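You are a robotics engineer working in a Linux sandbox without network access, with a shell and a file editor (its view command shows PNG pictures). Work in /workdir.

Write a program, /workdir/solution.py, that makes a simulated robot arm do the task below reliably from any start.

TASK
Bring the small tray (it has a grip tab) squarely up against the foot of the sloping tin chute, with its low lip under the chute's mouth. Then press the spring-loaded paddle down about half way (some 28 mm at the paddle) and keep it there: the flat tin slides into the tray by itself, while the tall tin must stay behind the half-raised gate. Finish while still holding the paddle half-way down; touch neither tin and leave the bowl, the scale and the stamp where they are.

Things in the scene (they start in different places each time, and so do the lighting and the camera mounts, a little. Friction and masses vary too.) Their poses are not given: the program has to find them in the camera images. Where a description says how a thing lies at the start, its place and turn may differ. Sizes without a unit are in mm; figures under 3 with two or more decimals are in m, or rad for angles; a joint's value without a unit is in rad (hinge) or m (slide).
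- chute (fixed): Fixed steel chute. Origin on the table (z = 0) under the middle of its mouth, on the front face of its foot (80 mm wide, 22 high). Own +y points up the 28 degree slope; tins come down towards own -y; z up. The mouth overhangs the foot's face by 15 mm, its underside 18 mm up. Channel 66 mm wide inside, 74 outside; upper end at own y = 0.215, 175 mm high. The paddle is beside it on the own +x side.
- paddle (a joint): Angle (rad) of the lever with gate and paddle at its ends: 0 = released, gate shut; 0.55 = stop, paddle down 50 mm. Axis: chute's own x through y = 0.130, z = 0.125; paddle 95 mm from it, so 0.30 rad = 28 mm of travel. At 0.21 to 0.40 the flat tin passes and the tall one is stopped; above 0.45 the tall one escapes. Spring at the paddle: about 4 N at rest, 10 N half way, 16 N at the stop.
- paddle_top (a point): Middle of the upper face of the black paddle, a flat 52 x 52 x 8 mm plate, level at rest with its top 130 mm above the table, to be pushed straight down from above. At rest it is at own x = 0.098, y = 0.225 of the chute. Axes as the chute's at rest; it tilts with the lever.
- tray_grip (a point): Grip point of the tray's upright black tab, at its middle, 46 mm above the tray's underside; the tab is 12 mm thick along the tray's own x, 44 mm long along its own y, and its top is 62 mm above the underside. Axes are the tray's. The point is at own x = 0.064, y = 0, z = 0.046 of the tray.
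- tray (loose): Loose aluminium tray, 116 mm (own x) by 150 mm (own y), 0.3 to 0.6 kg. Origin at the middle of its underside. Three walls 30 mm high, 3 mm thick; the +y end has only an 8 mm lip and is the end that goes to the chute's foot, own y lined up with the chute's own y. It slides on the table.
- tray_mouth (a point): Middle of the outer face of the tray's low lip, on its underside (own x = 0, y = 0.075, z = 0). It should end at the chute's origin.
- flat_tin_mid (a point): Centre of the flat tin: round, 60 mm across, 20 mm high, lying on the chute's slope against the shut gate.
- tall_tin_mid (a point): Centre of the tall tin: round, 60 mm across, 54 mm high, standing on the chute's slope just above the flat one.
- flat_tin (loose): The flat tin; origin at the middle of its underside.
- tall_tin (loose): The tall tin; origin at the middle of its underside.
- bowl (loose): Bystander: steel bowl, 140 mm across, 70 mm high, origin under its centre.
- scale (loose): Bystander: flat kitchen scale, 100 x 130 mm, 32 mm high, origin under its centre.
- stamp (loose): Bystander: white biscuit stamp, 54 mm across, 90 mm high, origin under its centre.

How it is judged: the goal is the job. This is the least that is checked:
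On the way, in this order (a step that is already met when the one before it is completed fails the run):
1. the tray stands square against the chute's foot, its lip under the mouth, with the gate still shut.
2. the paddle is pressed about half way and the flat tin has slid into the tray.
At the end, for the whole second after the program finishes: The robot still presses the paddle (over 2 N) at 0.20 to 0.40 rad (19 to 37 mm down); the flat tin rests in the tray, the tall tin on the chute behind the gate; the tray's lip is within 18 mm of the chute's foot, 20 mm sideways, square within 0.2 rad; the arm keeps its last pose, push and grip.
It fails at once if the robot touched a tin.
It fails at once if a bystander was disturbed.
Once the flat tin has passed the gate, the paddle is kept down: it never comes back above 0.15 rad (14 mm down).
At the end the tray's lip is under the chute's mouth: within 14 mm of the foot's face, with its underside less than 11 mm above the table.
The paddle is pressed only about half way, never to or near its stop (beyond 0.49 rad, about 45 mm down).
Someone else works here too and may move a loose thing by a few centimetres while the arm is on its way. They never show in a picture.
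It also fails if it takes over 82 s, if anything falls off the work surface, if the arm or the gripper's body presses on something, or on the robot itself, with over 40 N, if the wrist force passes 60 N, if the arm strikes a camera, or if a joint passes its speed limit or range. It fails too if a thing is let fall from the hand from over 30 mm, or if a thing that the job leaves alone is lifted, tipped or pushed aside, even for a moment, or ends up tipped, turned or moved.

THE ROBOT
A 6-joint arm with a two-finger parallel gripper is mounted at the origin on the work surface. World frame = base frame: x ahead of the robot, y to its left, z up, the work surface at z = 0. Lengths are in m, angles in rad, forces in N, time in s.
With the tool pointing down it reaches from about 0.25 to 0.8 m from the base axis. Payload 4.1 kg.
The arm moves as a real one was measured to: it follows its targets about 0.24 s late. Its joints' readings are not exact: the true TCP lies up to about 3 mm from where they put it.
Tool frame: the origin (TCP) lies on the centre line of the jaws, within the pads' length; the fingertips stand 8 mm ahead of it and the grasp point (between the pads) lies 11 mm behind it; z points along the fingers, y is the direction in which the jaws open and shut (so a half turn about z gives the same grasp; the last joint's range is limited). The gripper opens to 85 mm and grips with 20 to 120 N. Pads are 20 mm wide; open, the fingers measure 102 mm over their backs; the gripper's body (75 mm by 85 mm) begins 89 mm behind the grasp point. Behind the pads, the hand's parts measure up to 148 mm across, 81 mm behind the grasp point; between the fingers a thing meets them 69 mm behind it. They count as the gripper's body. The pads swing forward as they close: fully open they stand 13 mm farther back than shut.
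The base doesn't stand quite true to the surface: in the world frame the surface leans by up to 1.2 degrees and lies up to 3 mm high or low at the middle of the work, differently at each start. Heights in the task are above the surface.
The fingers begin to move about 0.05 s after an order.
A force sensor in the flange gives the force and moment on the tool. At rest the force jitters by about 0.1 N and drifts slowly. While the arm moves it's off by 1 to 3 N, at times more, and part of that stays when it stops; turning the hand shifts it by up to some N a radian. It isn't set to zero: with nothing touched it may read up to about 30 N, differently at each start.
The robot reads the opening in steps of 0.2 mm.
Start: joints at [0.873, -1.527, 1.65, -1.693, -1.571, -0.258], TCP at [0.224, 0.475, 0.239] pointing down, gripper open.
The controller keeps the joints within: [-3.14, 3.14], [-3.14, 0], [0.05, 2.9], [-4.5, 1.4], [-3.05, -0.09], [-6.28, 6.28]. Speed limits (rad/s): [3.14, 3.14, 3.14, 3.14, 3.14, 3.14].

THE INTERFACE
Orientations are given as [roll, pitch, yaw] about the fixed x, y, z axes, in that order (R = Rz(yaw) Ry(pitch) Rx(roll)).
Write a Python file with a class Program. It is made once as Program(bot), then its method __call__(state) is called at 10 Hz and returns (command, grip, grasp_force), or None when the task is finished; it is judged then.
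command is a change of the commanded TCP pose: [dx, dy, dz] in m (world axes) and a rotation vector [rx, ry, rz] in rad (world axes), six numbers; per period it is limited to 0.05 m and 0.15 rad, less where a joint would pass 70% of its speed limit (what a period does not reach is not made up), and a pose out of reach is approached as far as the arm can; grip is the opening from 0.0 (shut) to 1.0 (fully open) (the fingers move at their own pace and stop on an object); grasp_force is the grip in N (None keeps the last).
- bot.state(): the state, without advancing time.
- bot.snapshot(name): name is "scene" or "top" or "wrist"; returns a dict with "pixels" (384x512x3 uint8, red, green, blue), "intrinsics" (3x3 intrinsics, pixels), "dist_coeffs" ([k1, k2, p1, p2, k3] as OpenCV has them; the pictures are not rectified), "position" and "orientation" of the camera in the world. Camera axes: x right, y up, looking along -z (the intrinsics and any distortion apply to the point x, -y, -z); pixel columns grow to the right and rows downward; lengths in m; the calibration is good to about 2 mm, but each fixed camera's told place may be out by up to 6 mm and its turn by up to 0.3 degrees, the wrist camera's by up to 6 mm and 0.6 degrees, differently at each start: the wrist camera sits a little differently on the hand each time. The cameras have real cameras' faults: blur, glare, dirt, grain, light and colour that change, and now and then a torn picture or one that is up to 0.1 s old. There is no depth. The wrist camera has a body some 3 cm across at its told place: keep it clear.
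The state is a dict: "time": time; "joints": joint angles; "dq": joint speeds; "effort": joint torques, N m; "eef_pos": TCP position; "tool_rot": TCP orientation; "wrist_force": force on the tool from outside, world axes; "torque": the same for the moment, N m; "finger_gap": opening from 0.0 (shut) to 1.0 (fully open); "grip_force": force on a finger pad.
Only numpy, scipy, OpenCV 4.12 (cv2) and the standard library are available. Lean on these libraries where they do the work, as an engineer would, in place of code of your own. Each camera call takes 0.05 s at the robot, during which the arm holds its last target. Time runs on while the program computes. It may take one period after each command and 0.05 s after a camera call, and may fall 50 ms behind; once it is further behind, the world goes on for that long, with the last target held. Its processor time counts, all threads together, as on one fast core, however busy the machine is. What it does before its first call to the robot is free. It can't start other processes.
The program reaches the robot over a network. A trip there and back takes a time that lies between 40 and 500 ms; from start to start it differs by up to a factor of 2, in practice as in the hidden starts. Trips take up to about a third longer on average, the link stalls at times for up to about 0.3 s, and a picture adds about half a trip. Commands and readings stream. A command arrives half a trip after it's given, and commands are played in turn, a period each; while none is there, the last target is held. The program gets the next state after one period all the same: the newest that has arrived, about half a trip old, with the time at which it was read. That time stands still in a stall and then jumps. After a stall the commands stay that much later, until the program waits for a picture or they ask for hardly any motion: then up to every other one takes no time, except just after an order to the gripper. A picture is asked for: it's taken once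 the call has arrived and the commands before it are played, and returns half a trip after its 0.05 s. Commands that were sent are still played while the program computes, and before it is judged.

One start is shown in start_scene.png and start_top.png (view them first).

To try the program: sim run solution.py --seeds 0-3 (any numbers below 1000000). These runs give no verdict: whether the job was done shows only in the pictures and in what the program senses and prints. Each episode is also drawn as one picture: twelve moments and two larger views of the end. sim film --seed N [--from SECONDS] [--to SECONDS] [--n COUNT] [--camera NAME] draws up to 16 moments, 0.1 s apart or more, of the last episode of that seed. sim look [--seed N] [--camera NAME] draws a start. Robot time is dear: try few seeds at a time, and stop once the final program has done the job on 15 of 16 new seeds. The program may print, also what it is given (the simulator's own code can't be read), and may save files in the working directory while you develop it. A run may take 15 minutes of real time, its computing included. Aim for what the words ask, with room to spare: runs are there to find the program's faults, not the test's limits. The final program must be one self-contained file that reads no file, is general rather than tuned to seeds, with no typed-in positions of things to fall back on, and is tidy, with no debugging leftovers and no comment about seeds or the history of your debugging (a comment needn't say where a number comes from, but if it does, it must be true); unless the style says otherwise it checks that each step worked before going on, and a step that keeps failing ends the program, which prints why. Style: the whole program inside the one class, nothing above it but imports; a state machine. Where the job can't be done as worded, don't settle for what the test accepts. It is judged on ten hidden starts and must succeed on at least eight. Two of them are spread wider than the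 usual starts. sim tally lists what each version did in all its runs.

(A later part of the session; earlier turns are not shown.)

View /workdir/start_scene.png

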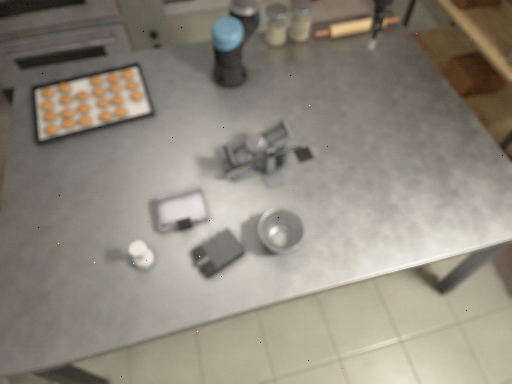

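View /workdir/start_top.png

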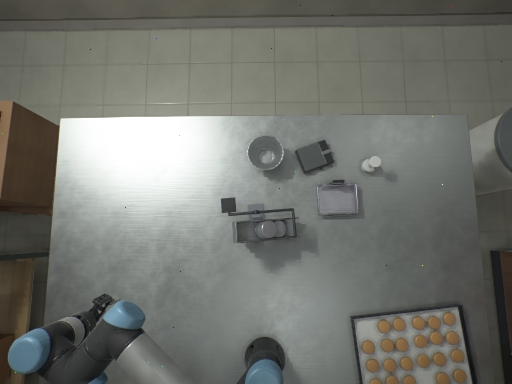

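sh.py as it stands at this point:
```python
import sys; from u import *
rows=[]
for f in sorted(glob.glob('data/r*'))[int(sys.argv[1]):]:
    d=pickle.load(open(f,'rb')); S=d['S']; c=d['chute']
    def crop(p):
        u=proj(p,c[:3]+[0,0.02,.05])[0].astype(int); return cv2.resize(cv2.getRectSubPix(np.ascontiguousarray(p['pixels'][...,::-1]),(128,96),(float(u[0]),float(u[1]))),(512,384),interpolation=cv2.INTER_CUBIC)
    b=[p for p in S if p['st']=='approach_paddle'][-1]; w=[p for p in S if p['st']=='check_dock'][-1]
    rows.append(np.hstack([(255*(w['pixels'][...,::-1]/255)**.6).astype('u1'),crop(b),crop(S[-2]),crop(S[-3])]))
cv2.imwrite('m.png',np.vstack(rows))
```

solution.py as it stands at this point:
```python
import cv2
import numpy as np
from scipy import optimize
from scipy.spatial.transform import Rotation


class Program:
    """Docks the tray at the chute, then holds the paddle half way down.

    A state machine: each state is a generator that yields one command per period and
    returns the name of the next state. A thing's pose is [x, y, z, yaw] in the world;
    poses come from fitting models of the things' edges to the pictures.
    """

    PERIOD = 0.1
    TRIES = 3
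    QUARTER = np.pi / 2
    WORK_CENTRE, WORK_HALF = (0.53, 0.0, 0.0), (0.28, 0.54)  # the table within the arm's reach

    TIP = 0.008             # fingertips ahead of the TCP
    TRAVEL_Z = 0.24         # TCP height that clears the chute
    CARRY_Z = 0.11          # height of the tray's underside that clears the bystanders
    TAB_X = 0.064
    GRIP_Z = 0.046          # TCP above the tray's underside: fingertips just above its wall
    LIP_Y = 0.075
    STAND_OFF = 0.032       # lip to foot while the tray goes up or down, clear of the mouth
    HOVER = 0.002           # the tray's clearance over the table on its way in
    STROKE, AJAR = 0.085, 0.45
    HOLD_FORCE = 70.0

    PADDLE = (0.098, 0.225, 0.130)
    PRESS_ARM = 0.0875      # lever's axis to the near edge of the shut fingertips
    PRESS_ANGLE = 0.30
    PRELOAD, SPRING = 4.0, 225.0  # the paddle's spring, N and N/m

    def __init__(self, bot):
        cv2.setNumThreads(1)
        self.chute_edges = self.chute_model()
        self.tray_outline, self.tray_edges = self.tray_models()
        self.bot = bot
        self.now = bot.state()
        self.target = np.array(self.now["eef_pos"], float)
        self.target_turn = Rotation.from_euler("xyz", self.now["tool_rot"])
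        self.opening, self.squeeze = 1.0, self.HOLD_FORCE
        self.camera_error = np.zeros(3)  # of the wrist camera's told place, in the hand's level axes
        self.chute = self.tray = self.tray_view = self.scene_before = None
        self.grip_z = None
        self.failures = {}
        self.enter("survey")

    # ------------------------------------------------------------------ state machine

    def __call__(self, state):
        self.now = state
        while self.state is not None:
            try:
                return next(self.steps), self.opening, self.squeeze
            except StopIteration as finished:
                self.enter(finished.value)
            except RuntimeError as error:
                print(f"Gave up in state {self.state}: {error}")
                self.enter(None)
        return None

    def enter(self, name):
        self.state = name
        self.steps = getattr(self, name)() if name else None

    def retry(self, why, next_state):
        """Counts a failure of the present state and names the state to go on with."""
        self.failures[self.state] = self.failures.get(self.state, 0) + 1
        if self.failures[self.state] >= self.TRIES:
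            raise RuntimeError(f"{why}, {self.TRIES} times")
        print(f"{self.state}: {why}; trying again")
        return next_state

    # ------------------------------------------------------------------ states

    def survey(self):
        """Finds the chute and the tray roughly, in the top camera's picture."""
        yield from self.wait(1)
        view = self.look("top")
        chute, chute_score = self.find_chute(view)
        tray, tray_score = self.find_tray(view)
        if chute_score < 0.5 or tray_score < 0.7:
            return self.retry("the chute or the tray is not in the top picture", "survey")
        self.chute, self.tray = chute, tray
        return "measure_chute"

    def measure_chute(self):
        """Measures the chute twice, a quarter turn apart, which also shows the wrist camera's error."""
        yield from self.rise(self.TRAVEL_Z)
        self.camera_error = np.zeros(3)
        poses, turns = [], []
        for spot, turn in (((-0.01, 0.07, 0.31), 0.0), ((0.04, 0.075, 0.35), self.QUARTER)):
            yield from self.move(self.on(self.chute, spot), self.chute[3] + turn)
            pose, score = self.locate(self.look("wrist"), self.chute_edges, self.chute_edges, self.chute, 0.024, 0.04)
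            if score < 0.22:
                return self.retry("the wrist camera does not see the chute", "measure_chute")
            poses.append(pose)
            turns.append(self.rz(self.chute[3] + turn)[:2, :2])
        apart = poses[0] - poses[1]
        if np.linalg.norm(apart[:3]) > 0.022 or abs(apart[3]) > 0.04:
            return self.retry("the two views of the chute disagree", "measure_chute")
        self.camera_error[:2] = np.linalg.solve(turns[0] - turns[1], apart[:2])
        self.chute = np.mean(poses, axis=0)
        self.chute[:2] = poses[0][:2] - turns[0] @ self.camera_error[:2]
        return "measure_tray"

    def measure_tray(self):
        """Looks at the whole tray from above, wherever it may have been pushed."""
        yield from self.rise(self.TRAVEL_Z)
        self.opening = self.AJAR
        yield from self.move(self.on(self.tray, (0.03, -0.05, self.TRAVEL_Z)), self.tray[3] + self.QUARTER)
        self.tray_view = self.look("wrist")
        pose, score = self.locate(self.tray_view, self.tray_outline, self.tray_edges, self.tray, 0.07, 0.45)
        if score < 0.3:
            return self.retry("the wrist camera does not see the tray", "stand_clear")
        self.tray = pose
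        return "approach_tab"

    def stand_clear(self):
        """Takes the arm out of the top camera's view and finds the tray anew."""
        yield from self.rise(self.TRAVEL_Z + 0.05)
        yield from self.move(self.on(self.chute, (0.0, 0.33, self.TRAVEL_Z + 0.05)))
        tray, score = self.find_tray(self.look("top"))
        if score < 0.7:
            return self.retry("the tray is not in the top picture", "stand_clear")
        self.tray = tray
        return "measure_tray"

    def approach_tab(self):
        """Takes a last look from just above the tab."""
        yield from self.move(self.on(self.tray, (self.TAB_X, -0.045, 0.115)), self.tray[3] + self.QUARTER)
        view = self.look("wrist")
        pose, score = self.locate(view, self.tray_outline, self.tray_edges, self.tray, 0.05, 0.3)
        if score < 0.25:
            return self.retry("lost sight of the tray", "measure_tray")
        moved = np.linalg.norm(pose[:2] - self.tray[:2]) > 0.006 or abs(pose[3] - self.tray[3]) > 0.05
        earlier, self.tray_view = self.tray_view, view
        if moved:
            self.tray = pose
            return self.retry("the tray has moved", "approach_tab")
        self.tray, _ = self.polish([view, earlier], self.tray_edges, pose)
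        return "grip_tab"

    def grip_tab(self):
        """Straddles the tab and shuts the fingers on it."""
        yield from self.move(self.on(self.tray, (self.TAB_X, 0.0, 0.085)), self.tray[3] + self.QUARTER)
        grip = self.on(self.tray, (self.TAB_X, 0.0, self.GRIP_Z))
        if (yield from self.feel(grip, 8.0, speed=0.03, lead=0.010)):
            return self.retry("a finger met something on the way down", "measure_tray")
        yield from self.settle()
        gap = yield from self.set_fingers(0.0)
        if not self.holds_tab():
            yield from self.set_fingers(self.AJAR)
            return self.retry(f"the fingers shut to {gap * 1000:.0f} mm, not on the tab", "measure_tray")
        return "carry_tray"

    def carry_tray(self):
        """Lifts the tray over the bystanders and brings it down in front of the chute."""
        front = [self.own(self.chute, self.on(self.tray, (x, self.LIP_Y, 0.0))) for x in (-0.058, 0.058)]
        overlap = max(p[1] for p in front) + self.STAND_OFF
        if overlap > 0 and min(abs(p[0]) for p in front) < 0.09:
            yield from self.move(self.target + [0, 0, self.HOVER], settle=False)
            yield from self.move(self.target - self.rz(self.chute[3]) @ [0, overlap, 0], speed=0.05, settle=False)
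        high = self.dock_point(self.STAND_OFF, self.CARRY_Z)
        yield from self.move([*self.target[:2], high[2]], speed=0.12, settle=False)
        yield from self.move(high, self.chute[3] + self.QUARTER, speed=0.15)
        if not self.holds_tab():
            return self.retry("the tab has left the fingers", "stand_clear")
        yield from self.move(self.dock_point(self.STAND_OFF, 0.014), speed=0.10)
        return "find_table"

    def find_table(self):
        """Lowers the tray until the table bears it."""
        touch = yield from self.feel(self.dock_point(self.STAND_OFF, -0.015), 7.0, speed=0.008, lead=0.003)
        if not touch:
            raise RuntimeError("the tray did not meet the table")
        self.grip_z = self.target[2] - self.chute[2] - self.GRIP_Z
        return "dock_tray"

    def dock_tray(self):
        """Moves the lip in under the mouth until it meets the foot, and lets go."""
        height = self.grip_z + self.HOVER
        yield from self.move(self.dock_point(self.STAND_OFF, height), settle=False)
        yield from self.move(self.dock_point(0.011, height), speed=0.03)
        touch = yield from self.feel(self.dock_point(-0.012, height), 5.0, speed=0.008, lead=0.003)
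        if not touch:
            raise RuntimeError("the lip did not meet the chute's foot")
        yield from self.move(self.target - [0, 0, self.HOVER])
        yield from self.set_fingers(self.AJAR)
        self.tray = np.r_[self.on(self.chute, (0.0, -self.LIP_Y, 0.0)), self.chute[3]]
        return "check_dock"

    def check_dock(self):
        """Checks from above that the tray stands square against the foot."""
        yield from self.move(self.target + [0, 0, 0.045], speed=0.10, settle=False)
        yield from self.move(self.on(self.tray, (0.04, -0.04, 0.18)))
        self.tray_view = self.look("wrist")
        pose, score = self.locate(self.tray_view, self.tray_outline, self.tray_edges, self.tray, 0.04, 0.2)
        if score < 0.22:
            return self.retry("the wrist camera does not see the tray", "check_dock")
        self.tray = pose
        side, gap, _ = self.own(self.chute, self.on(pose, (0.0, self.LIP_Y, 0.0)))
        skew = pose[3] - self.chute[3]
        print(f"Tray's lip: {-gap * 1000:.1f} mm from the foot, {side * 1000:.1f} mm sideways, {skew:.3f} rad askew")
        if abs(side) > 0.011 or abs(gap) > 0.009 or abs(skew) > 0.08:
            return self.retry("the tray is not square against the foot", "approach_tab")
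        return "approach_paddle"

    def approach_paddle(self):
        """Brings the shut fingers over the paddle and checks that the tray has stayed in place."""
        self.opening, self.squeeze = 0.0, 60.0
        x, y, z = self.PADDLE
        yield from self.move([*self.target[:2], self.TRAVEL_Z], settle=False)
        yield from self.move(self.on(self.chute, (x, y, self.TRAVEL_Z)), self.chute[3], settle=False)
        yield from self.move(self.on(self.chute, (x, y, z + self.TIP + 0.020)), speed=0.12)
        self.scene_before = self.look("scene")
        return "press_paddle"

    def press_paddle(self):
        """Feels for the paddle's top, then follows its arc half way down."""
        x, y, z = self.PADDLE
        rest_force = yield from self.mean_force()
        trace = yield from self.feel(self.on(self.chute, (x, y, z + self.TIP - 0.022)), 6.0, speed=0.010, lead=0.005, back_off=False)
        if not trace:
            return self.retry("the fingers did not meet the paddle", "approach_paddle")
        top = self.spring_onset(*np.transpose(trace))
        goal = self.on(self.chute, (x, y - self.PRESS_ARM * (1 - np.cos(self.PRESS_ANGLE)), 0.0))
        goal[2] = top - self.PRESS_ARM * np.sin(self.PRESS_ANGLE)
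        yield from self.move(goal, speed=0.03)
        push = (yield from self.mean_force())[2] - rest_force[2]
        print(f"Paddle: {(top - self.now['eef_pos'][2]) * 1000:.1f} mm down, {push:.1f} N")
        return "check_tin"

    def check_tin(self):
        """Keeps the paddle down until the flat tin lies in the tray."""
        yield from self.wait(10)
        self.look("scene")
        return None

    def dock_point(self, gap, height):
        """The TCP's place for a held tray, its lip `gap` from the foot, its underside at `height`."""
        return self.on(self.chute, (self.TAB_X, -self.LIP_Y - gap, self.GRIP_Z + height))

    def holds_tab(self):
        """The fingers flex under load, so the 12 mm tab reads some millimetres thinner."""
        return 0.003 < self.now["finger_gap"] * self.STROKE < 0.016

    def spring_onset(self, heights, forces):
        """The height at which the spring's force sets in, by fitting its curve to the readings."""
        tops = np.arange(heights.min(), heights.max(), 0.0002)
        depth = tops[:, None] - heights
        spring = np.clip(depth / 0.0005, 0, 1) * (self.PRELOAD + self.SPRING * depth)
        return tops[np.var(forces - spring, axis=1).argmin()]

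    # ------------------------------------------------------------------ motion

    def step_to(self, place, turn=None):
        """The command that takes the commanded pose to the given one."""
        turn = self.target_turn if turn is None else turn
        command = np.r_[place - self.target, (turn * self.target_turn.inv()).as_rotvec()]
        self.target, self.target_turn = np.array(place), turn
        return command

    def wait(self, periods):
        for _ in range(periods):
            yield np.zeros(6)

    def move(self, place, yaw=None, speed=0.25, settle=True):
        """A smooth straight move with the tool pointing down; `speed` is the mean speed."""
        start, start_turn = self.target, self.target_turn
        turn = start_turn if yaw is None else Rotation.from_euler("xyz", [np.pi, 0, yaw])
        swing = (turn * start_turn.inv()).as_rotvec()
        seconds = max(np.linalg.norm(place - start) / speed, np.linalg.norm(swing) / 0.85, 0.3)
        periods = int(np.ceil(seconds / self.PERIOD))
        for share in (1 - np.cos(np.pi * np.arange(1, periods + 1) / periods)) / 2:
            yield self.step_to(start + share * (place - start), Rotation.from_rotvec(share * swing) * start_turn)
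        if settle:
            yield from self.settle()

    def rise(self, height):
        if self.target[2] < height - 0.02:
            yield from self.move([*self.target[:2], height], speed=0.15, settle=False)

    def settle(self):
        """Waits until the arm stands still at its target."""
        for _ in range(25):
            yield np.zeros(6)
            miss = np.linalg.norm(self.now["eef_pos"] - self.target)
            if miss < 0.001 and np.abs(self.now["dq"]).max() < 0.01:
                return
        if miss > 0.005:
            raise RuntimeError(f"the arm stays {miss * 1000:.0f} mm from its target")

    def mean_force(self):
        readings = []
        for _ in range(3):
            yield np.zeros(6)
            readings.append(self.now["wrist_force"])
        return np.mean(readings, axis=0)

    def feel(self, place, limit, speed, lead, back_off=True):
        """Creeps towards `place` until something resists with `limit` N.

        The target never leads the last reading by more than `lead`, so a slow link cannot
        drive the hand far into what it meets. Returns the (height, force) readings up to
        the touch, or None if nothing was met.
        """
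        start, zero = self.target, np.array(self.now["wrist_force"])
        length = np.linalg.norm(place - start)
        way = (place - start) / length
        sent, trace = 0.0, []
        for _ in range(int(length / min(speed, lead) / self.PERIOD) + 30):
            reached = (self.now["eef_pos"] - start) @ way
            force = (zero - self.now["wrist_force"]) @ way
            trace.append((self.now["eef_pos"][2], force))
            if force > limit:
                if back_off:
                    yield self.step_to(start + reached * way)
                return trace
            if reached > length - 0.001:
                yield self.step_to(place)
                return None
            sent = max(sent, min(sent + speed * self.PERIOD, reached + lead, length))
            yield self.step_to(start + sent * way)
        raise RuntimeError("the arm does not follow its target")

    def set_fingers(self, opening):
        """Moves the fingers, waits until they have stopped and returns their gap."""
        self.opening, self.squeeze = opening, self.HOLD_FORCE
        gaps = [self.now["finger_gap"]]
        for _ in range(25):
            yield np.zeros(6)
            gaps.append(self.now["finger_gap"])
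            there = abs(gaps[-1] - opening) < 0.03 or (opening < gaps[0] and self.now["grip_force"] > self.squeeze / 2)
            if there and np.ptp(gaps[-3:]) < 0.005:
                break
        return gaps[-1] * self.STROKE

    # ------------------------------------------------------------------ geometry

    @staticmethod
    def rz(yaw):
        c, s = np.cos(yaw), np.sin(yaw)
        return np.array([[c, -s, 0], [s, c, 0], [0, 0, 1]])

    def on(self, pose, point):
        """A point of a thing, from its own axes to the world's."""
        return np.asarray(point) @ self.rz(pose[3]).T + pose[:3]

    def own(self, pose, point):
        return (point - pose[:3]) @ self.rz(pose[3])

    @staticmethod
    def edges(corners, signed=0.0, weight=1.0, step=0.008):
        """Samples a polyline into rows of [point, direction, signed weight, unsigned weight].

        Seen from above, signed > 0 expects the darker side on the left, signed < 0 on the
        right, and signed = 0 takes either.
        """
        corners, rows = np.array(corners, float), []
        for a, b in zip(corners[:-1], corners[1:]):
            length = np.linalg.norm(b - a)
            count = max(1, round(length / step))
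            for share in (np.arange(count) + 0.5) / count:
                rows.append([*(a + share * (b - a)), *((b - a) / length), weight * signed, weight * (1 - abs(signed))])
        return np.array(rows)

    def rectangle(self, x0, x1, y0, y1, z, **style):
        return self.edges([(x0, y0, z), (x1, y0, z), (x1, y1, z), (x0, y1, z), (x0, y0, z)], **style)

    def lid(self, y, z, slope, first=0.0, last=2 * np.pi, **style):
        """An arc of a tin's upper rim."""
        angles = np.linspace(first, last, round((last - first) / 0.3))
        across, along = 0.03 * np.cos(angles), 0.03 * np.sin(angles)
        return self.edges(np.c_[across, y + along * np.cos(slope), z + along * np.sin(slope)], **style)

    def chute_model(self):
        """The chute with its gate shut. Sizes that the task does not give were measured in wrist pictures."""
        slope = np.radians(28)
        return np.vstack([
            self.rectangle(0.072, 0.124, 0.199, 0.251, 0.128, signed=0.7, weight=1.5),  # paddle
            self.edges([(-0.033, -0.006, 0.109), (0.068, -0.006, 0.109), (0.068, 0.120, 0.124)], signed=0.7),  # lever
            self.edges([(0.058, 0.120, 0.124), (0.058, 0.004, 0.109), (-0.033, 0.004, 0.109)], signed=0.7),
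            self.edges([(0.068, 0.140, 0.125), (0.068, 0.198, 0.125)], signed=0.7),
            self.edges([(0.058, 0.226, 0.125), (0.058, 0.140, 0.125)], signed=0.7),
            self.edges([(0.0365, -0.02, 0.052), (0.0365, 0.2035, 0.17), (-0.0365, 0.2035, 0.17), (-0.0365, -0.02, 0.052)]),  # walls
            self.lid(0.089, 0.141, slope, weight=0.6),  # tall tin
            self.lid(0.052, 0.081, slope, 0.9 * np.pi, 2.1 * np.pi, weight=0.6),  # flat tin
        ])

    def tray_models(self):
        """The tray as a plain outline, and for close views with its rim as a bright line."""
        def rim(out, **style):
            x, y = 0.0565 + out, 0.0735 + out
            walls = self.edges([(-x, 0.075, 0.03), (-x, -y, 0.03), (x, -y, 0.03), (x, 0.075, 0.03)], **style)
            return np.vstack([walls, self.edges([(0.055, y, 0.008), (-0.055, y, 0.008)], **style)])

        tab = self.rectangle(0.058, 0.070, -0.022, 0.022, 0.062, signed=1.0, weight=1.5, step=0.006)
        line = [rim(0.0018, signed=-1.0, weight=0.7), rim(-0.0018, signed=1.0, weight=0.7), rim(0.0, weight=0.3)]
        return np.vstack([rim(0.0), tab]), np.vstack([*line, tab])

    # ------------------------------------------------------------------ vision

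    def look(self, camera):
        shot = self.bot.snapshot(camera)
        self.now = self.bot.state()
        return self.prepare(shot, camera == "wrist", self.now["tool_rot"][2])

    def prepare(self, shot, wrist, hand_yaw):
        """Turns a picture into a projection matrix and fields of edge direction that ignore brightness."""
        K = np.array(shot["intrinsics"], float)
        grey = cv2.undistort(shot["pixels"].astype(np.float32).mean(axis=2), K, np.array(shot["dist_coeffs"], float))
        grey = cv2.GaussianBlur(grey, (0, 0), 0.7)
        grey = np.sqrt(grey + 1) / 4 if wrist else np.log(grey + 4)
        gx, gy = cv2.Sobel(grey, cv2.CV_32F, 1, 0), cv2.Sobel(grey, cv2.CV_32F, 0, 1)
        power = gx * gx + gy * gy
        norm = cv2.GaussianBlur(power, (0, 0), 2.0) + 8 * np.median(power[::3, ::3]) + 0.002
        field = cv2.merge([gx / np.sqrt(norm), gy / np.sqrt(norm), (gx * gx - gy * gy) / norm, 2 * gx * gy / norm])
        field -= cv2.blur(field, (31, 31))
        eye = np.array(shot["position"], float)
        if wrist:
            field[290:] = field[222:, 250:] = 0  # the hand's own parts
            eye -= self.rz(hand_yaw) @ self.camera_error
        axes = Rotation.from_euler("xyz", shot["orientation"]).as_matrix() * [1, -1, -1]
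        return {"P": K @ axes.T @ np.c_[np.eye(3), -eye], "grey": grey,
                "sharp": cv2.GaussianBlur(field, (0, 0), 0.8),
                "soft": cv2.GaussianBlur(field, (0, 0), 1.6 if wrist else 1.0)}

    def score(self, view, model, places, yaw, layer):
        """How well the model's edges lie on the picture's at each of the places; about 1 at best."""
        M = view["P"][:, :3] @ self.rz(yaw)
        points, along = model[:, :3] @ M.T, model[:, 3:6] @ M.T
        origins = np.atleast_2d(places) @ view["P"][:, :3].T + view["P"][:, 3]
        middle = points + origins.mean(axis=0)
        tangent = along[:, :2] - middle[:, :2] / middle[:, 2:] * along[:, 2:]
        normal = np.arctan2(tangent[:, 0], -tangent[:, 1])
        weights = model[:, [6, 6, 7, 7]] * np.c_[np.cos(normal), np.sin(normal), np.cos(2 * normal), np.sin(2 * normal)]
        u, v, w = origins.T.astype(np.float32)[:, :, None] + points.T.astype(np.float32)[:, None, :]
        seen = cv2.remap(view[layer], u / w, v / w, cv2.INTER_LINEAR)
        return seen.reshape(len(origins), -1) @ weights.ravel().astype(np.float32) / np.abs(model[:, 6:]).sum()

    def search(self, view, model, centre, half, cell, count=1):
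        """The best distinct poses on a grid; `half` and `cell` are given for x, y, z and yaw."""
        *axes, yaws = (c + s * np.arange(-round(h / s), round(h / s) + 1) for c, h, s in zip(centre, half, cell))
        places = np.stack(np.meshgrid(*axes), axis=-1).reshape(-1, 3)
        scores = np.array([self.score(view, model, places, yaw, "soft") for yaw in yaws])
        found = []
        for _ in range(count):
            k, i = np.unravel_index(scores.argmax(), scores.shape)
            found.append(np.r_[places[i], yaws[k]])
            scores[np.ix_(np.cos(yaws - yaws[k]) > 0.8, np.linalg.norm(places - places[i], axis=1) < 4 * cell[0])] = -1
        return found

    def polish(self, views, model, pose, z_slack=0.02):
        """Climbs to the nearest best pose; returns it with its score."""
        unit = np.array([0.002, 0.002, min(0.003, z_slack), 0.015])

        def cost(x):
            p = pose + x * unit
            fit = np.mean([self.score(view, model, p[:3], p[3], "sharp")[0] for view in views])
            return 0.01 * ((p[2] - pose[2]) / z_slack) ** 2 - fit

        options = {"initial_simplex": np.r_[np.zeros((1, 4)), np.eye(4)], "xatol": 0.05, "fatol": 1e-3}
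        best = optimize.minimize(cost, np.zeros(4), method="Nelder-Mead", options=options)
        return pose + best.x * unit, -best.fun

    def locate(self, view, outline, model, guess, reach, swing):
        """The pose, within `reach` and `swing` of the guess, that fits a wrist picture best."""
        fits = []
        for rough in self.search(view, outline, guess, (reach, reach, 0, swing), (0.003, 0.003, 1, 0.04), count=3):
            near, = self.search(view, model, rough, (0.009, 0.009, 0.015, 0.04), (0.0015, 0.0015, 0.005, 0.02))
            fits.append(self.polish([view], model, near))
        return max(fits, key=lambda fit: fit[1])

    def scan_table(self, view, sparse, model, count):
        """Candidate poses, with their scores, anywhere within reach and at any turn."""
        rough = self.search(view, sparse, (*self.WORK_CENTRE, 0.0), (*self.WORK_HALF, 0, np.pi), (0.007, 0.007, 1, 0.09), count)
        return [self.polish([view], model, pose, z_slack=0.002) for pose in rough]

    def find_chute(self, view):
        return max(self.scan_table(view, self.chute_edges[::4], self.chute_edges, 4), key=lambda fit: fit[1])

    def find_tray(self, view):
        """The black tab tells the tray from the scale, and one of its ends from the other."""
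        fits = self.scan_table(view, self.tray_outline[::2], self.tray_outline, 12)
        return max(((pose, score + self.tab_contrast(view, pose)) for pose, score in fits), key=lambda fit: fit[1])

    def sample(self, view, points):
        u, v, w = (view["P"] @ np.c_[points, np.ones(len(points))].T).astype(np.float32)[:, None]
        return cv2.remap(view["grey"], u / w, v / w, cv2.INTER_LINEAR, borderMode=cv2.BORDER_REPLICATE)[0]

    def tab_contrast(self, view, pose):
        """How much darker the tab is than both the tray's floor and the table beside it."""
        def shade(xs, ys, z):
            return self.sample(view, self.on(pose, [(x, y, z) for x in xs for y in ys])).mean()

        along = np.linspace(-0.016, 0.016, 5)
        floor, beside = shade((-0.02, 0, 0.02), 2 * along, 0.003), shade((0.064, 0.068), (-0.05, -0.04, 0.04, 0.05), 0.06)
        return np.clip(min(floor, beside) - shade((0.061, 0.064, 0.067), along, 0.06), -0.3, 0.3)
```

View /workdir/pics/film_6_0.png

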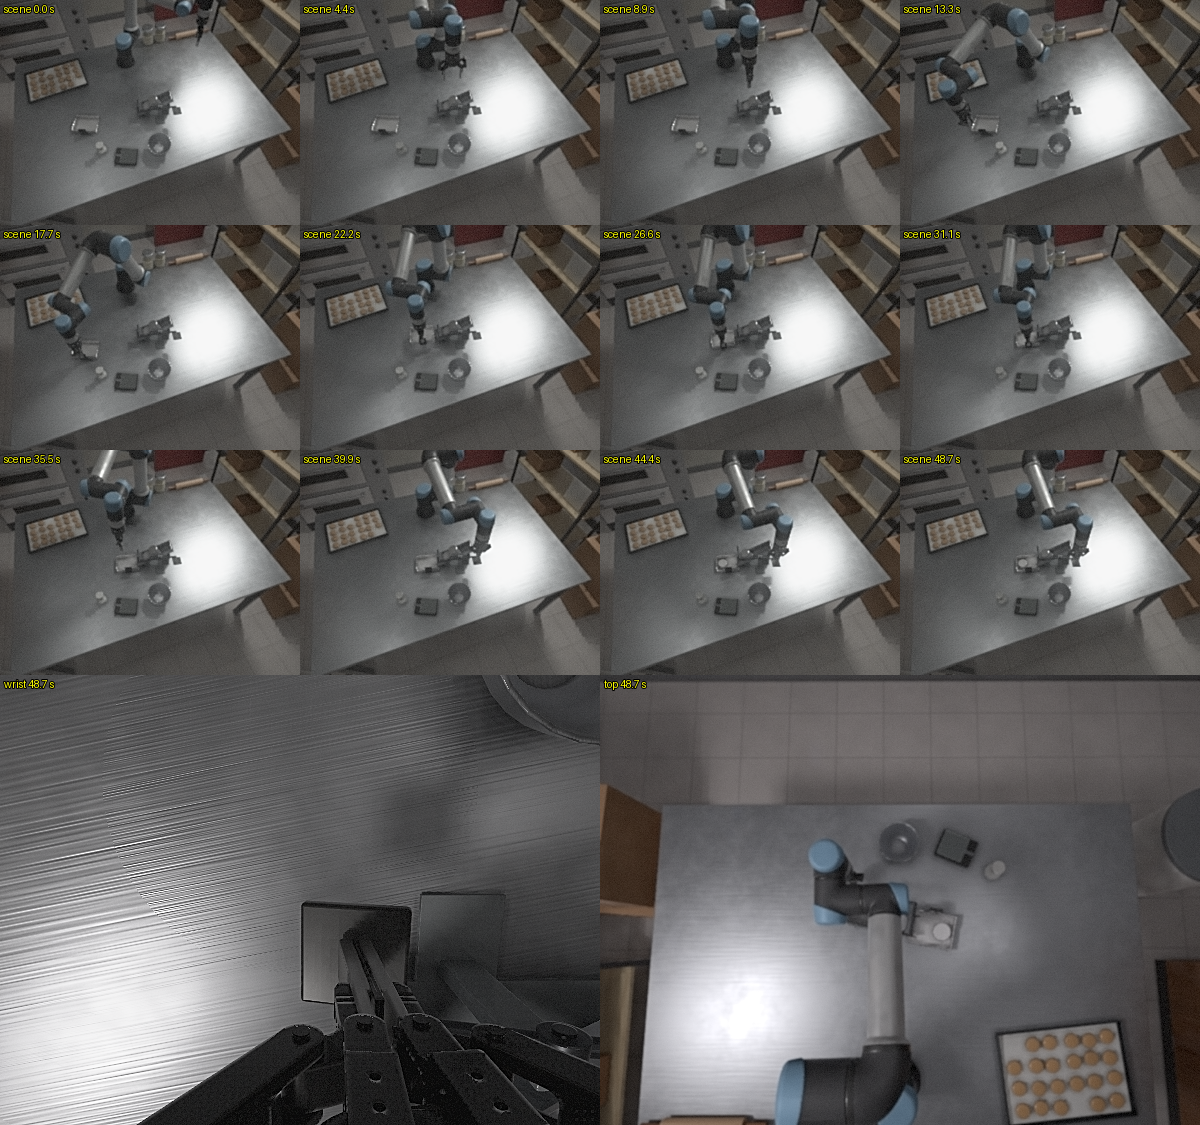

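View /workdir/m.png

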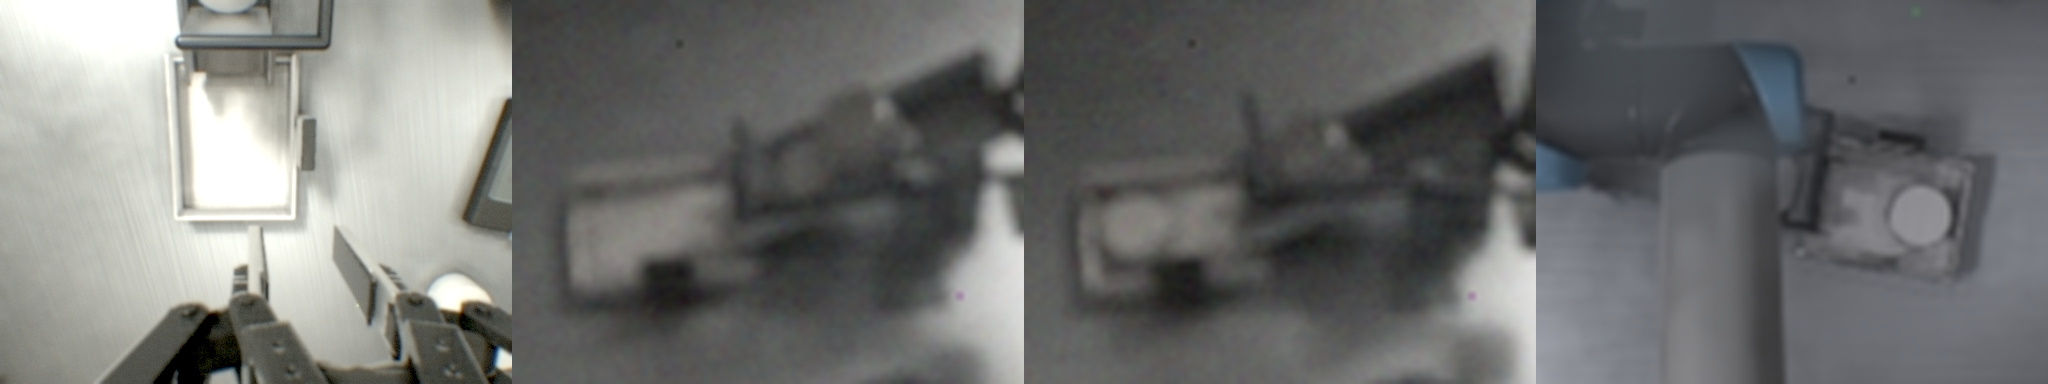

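```bash
cd /workdir; python3 - <<'E'
s=open('solution.py').read()
def rep(a,b):
    global s
    assert s.count(a)==1,a
    s=s.replace(a,b)
rep('''        yield from self.move(self.on(self.tray, (self.TAB_X, 0.0, 0.085)), self.tray[3] + self.QUARTER)
        grip = self.on(self.tray, (self.TAB_X, 0.0, self.GRIP_Z))
        if (yield from self.feel(grip, 8.0, speed=0.03, lead=0.010)):
            return self.retry("a finger met something on the way down", "measure_tray")
        yield from self.settle()
''','''        above, astride, grip = (self.on(self.tray, (self.TAB_X, 0.0, z)) for z in (0.077, 0.061, self.GRIP_Z))
        yield from self.move(above, self.tray[3] + self.QUARTER, speed=0.10)
        if (yield from self.feel(astride, 6.0, speed=0.015, lead=0.004)):
            return self.retry("a finger met something on the way down", "measure_tray")
        yield from self.move(grip, speed=0.04)
''')
rep("-0.015), 7.0, speed=0.008, lead=0.003)","-0.018), 4.5, speed=0.008, lead=0.0025)")
rep("self.STAND_OFF, 0.014)","self.STAND_OFF, 0.009)")
rep("self.dock_point(0.011, height)","self.dock_point(0.008, height)")
rep("(x, y, z + self.TIP + 0.020)","(x, y, z + self.TIP + 0.015)")
rep('''        for _ in range(25):
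            yield np.zeros(6)
            miss = np.linalg.norm(self.now["eef_pos"] - self.target)
            if miss < 0.001 and np.abs(self.now["dq"]).max() < 0.01:
''','''        for waited in range(25):
            yield np.zeros(6)
            miss = np.linalg.norm(self.now["eef_pos"] - self.target)
            if miss < (0.001 if waited < 8 else 0.003) and np.abs(self.now["dq"]).max() < 0.01:
''')
rep('''        goal = self.on(self.chute, (x, y - self.PRESS_ARM * (1 - np.cos(self.PRESS_ANGLE)), 0.0))
        goal[2] = top - self.PRESS_ARM * np.sin(self.PRESS_ANGLE)
''','''        goal = self.on(self.chute, (x, y - self.PRESS_INWARD, 0.0))
        goal[2] = top - self.PRESS_DEPTH - self.ARM_GIVE
''')
rep('''    PRESS_ARM = 0.0875      # lever's axis to the near edge of the shut fingertips
    PRESS_ANGLE = 0.30
''','''    PRESS_DEPTH = 0.026     # 0.30 rad at the fingertips' near edge, 88 mm from the lever's axis
    PRESS_INWARD = 0.002    # how far that spot swings towards the axis
    ARM_GIVE = 0.001        # how far the arm yields to the spring
''')
rep('self.scene_before = self.look("scene")','self.scene_before = self.look("scene"), self.look("top")')
rep('''        self.look("scene")
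''','')
open('solution.py','w').write(s)
E
sed -i "s/b=\[p for p in S if p\['st'\]=='approach_paddle'\]\[-1\]/b=[p for p in S if p['st']=='approach_paddle'][-2]/" sh.py
cat solution.py wrap.txt > dev.py; for s in 1 5 13 9 11; do sim run dev.py --seeds $s; done; python3 sh.py -5
```

View /workdir/m.png

```text
seed 1: ran (47.09 s, 3.42 s of it while the program computed)
  peaks (forces smoothed over 0.04 s; joint_speed as a share of its limit): {'wrist_N': 15.31, 'joint_speed': 0.54}
  printed:
    0.0 -> survey
    0.3 -> measure_chute
       fit [0.5584 0.0869 0.0056 0.1807] 0.4
       fit [0.558  0.0799 0.0026 0.1804] 0.54
    9.1 -> measure_tray
       fit [ 0.5141 -0.3554  0.0023  0.235 ] 0.7
    12.3 -> approach_tab
       fit [ 0.5144 -0.355   0.0033  0.2317] 0.56
    14.1 -> grip_tab
    19.5 -> carry_tray
    25.2 -> find_table
    27.5 -> dock_tray
    32.4 -> check_dock
       fit [ 5.751e-01  8.200e-03 -4.000e-04  1.952e-01] 0.56
    Tray's lip: 1.2 mm from the foot, -1.4 mm sideways, 0.015 rad askew
    34.5 -> approach_paddle
    38.9 -> press_paddle
    Paddle: 25.7 mm down, 12.0 N
    43.8 -> check_tin
    44.8 -> None
    log 17992163698 chute [0.5618 0.0832 0.0041 0.1805] e [-0.0026  0.0043  0.    ] gz -0.0023996023610051917
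seed 1 drawn, picture: /workdir/pics/film_7_1.png
1 run
seed 5: ran (46.2 s, 2.67 s of it while the program computed)
  peaks (forces smoothed over 0.04 s; joint_speed as a share of its limit): {'wrist_N': 18.35, 'joint_speed': 0.55}
  printed:
    0.0 -> survey
    0.3 -> measure_chute
       fit [ 0.5061 -0.0321  0.0013 -0.0885] 0.57
       fit [ 0.5044 -0.0253  0.0007 -0.0868] 0.58
    8.1 -> measure_tray
       fit [ 0.55   -0.4095 -0.0083  0.3725] 0.66
    11.1 -> approach_tab
       fit [ 0.5499 -0.4094 -0.0099  0.3774] 0.68
    13.0 -> grip_tab
    18.6 -> carry_tray
    23.9 -> find_table
    27.1 -> dock_tray
    32.6 -> check_dock
       fit [ 0.4956 -0.1023 -0.0064 -0.0844] 0.59
    Tray's lip: -2.0 mm from the foot, -0.1 mm sideways, 0.003 rad askew
    34.6 -> approach_paddle
    39.1 -> press_paddle
    Paddle: 25.8 mm down, 12.2 N
    43.1 -> check_tin
    44.1 -> None
    log 17992164209 chute [ 0.5019 -0.0296  0.001  -0.0877] e [ 0.0044 -0.0021  0.    ] gz -0.006709520263736675
seed 5 drawn, picture: /workdir/pics/film_8_5.png
1 run
seed 13: ran (42.88 s, 3.1 s of it while the program computed)
  peaks (forces smoothed over 0.04 s; joint_speed as a share of its limit): {'wrist_N': 17.2, 'joint_speed': 0.55}; upsets: ['tray was moved 32 mm at 10.2 s']
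  printed:
    0.0 -> survey
    0.3 -> measure_chute
       fit [ 0.5356 -0.0659  0.0048 -0.0947] 0.82
       fit [ 0.5396 -0.0591  0.0048 -0.0958] 0.82
    9.0 -> measure_tray
       fit [ 0.4624 -0.2113  0.0034 -0.0509] 0.83
    11.2 -> approach_tab
       fit [ 0.4616 -0.2125  0.0035 -0.0491] 0.76
    12.9 -> grip_tab
    17.9 -> carry_tray
    21.8 -> find_table
    24.1 -> dock_tray
    28.9 -> check_dock
       fit [ 0.5262 -0.1358  0.0019 -0.0946] 0.7
    Tray's lip: 0.7 mm from the foot, -0.8 mm sideways, 0.001 rad askew
    31.0 -> approach_paddle
    35.2 -> press_paddle
    Paddle: 25.8 mm down, 12.2 N
    39.9 -> check_tin
    40.9 -> None
    log 17992164606 chute [ 0.5342 -0.0605  0.0048 -0.0953] e [ 0.0019 -0.0052  0.    ] gz -0.0013983553663454093
seed 13 drawn, picture: /workdir/pics/film_9_13.png
1 run
seed 9: ran (44.17 s, 3.17 s of it while the program computed)
  peaks (forces smoothed over 0.04 s; joint_speed as a share of its limit): {'wrist_N': 40.8, 'joint_speed': 0.53}; upsets: ['tray was moved 22 mm at 12.1 s']
  printed:
    0.0 -> survey
    0.3 -> measure_chute
       fit [ 0.5961 -0.0737  0.0022  0.1093] 0.77
       fit [ 0.5973 -0.067   0.0025  0.1123] 0.81
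    8.9 -> measure_tray
       fit [ 0.4538 -0.2801  0.0057  0.2635] 0.87
    11.4 -> approach_tab
       fit [ 0.4349 -0.2919  0.0062  0.2648] 0.84
    approach_tab: the tray has moved; trying again
    13.1 -> approach_tab
       fit [ 0.4348 -0.2921  0.0061  0.2655] 0.82
    14.3 -> grip_tab
    19.4 -> carry_tray
    24.2 -> find_table
    25.1 -> dock_tray
    30.1 -> check_dock
       fit [ 0.6009 -0.1469  0.0016  0.1094] 0.64
    Tray's lip: 2.4 mm from the foot, -1.0 mm sideways, -0.001 rad askew
    32.1 -> approach_paddle
    36.2 -> press_paddle
    Paddle: 25.7 mm down, 12.0 N
    41.1 -> check_tin
    42.1 -> None
    log 17992165055 chute [ 0.5934 -0.0698  0.0024  0.1108] e [ 0.0023 -0.0042  0.    ] gz 0.010726663576610548
seed 9 drawn, picture: /workdir/pics/film_10_9.png
1 run
seed 11: ran (43.89 s, 2.44 s of it while the program computed)
  peaks (forces smoothed over 0.04 s; joint_speed as a share of its limit): {'wrist_N': 17.89, 'joint_speed': 0.55}
  printed:
    0.0 -> survey
    0.3 -> measure_chute
       fit [ 0.4988 -0.0561 -0.0035 -0.1818] 0.75
       fit [ 0.5081 -0.0575 -0.0057 -0.1821] 0.69
    8.3 -> measure_tray
       fit [ 0.466  -0.3193 -0.0052 -0.1814] 0.7
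    11.0 -> approach_tab
       fit [ 0.4647 -0.3188 -0.0047 -0.1816] 0.7
    12.9 -> grip_tab
    18.4 -> carry_tray
    23.0 -> find_table
    25.1 -> dock_tray
    30.0 -> check_dock
       fit [ 0.4893 -0.127  -0.0057 -0.1816] 0.64
    Tray's lip: 1.4 mm from the foot, -1.1 mm sideways, 0.000 rad askew
    32.1 -> approach_paddle
    36.5 -> press_paddle
    Paddle: 25.7 mm down, 12.2 N
    40.6 -> check_tin
    41.6 -> None
    log 17992165535 chute [ 0.5042 -0.0521 -0.0046 -0.182 ] e [-0.0045 -0.0049  0.    ] gz -0.0006027615599539793
seed 11 drawn, picture: /workdir/pics/film_11_11.png
1 run
```

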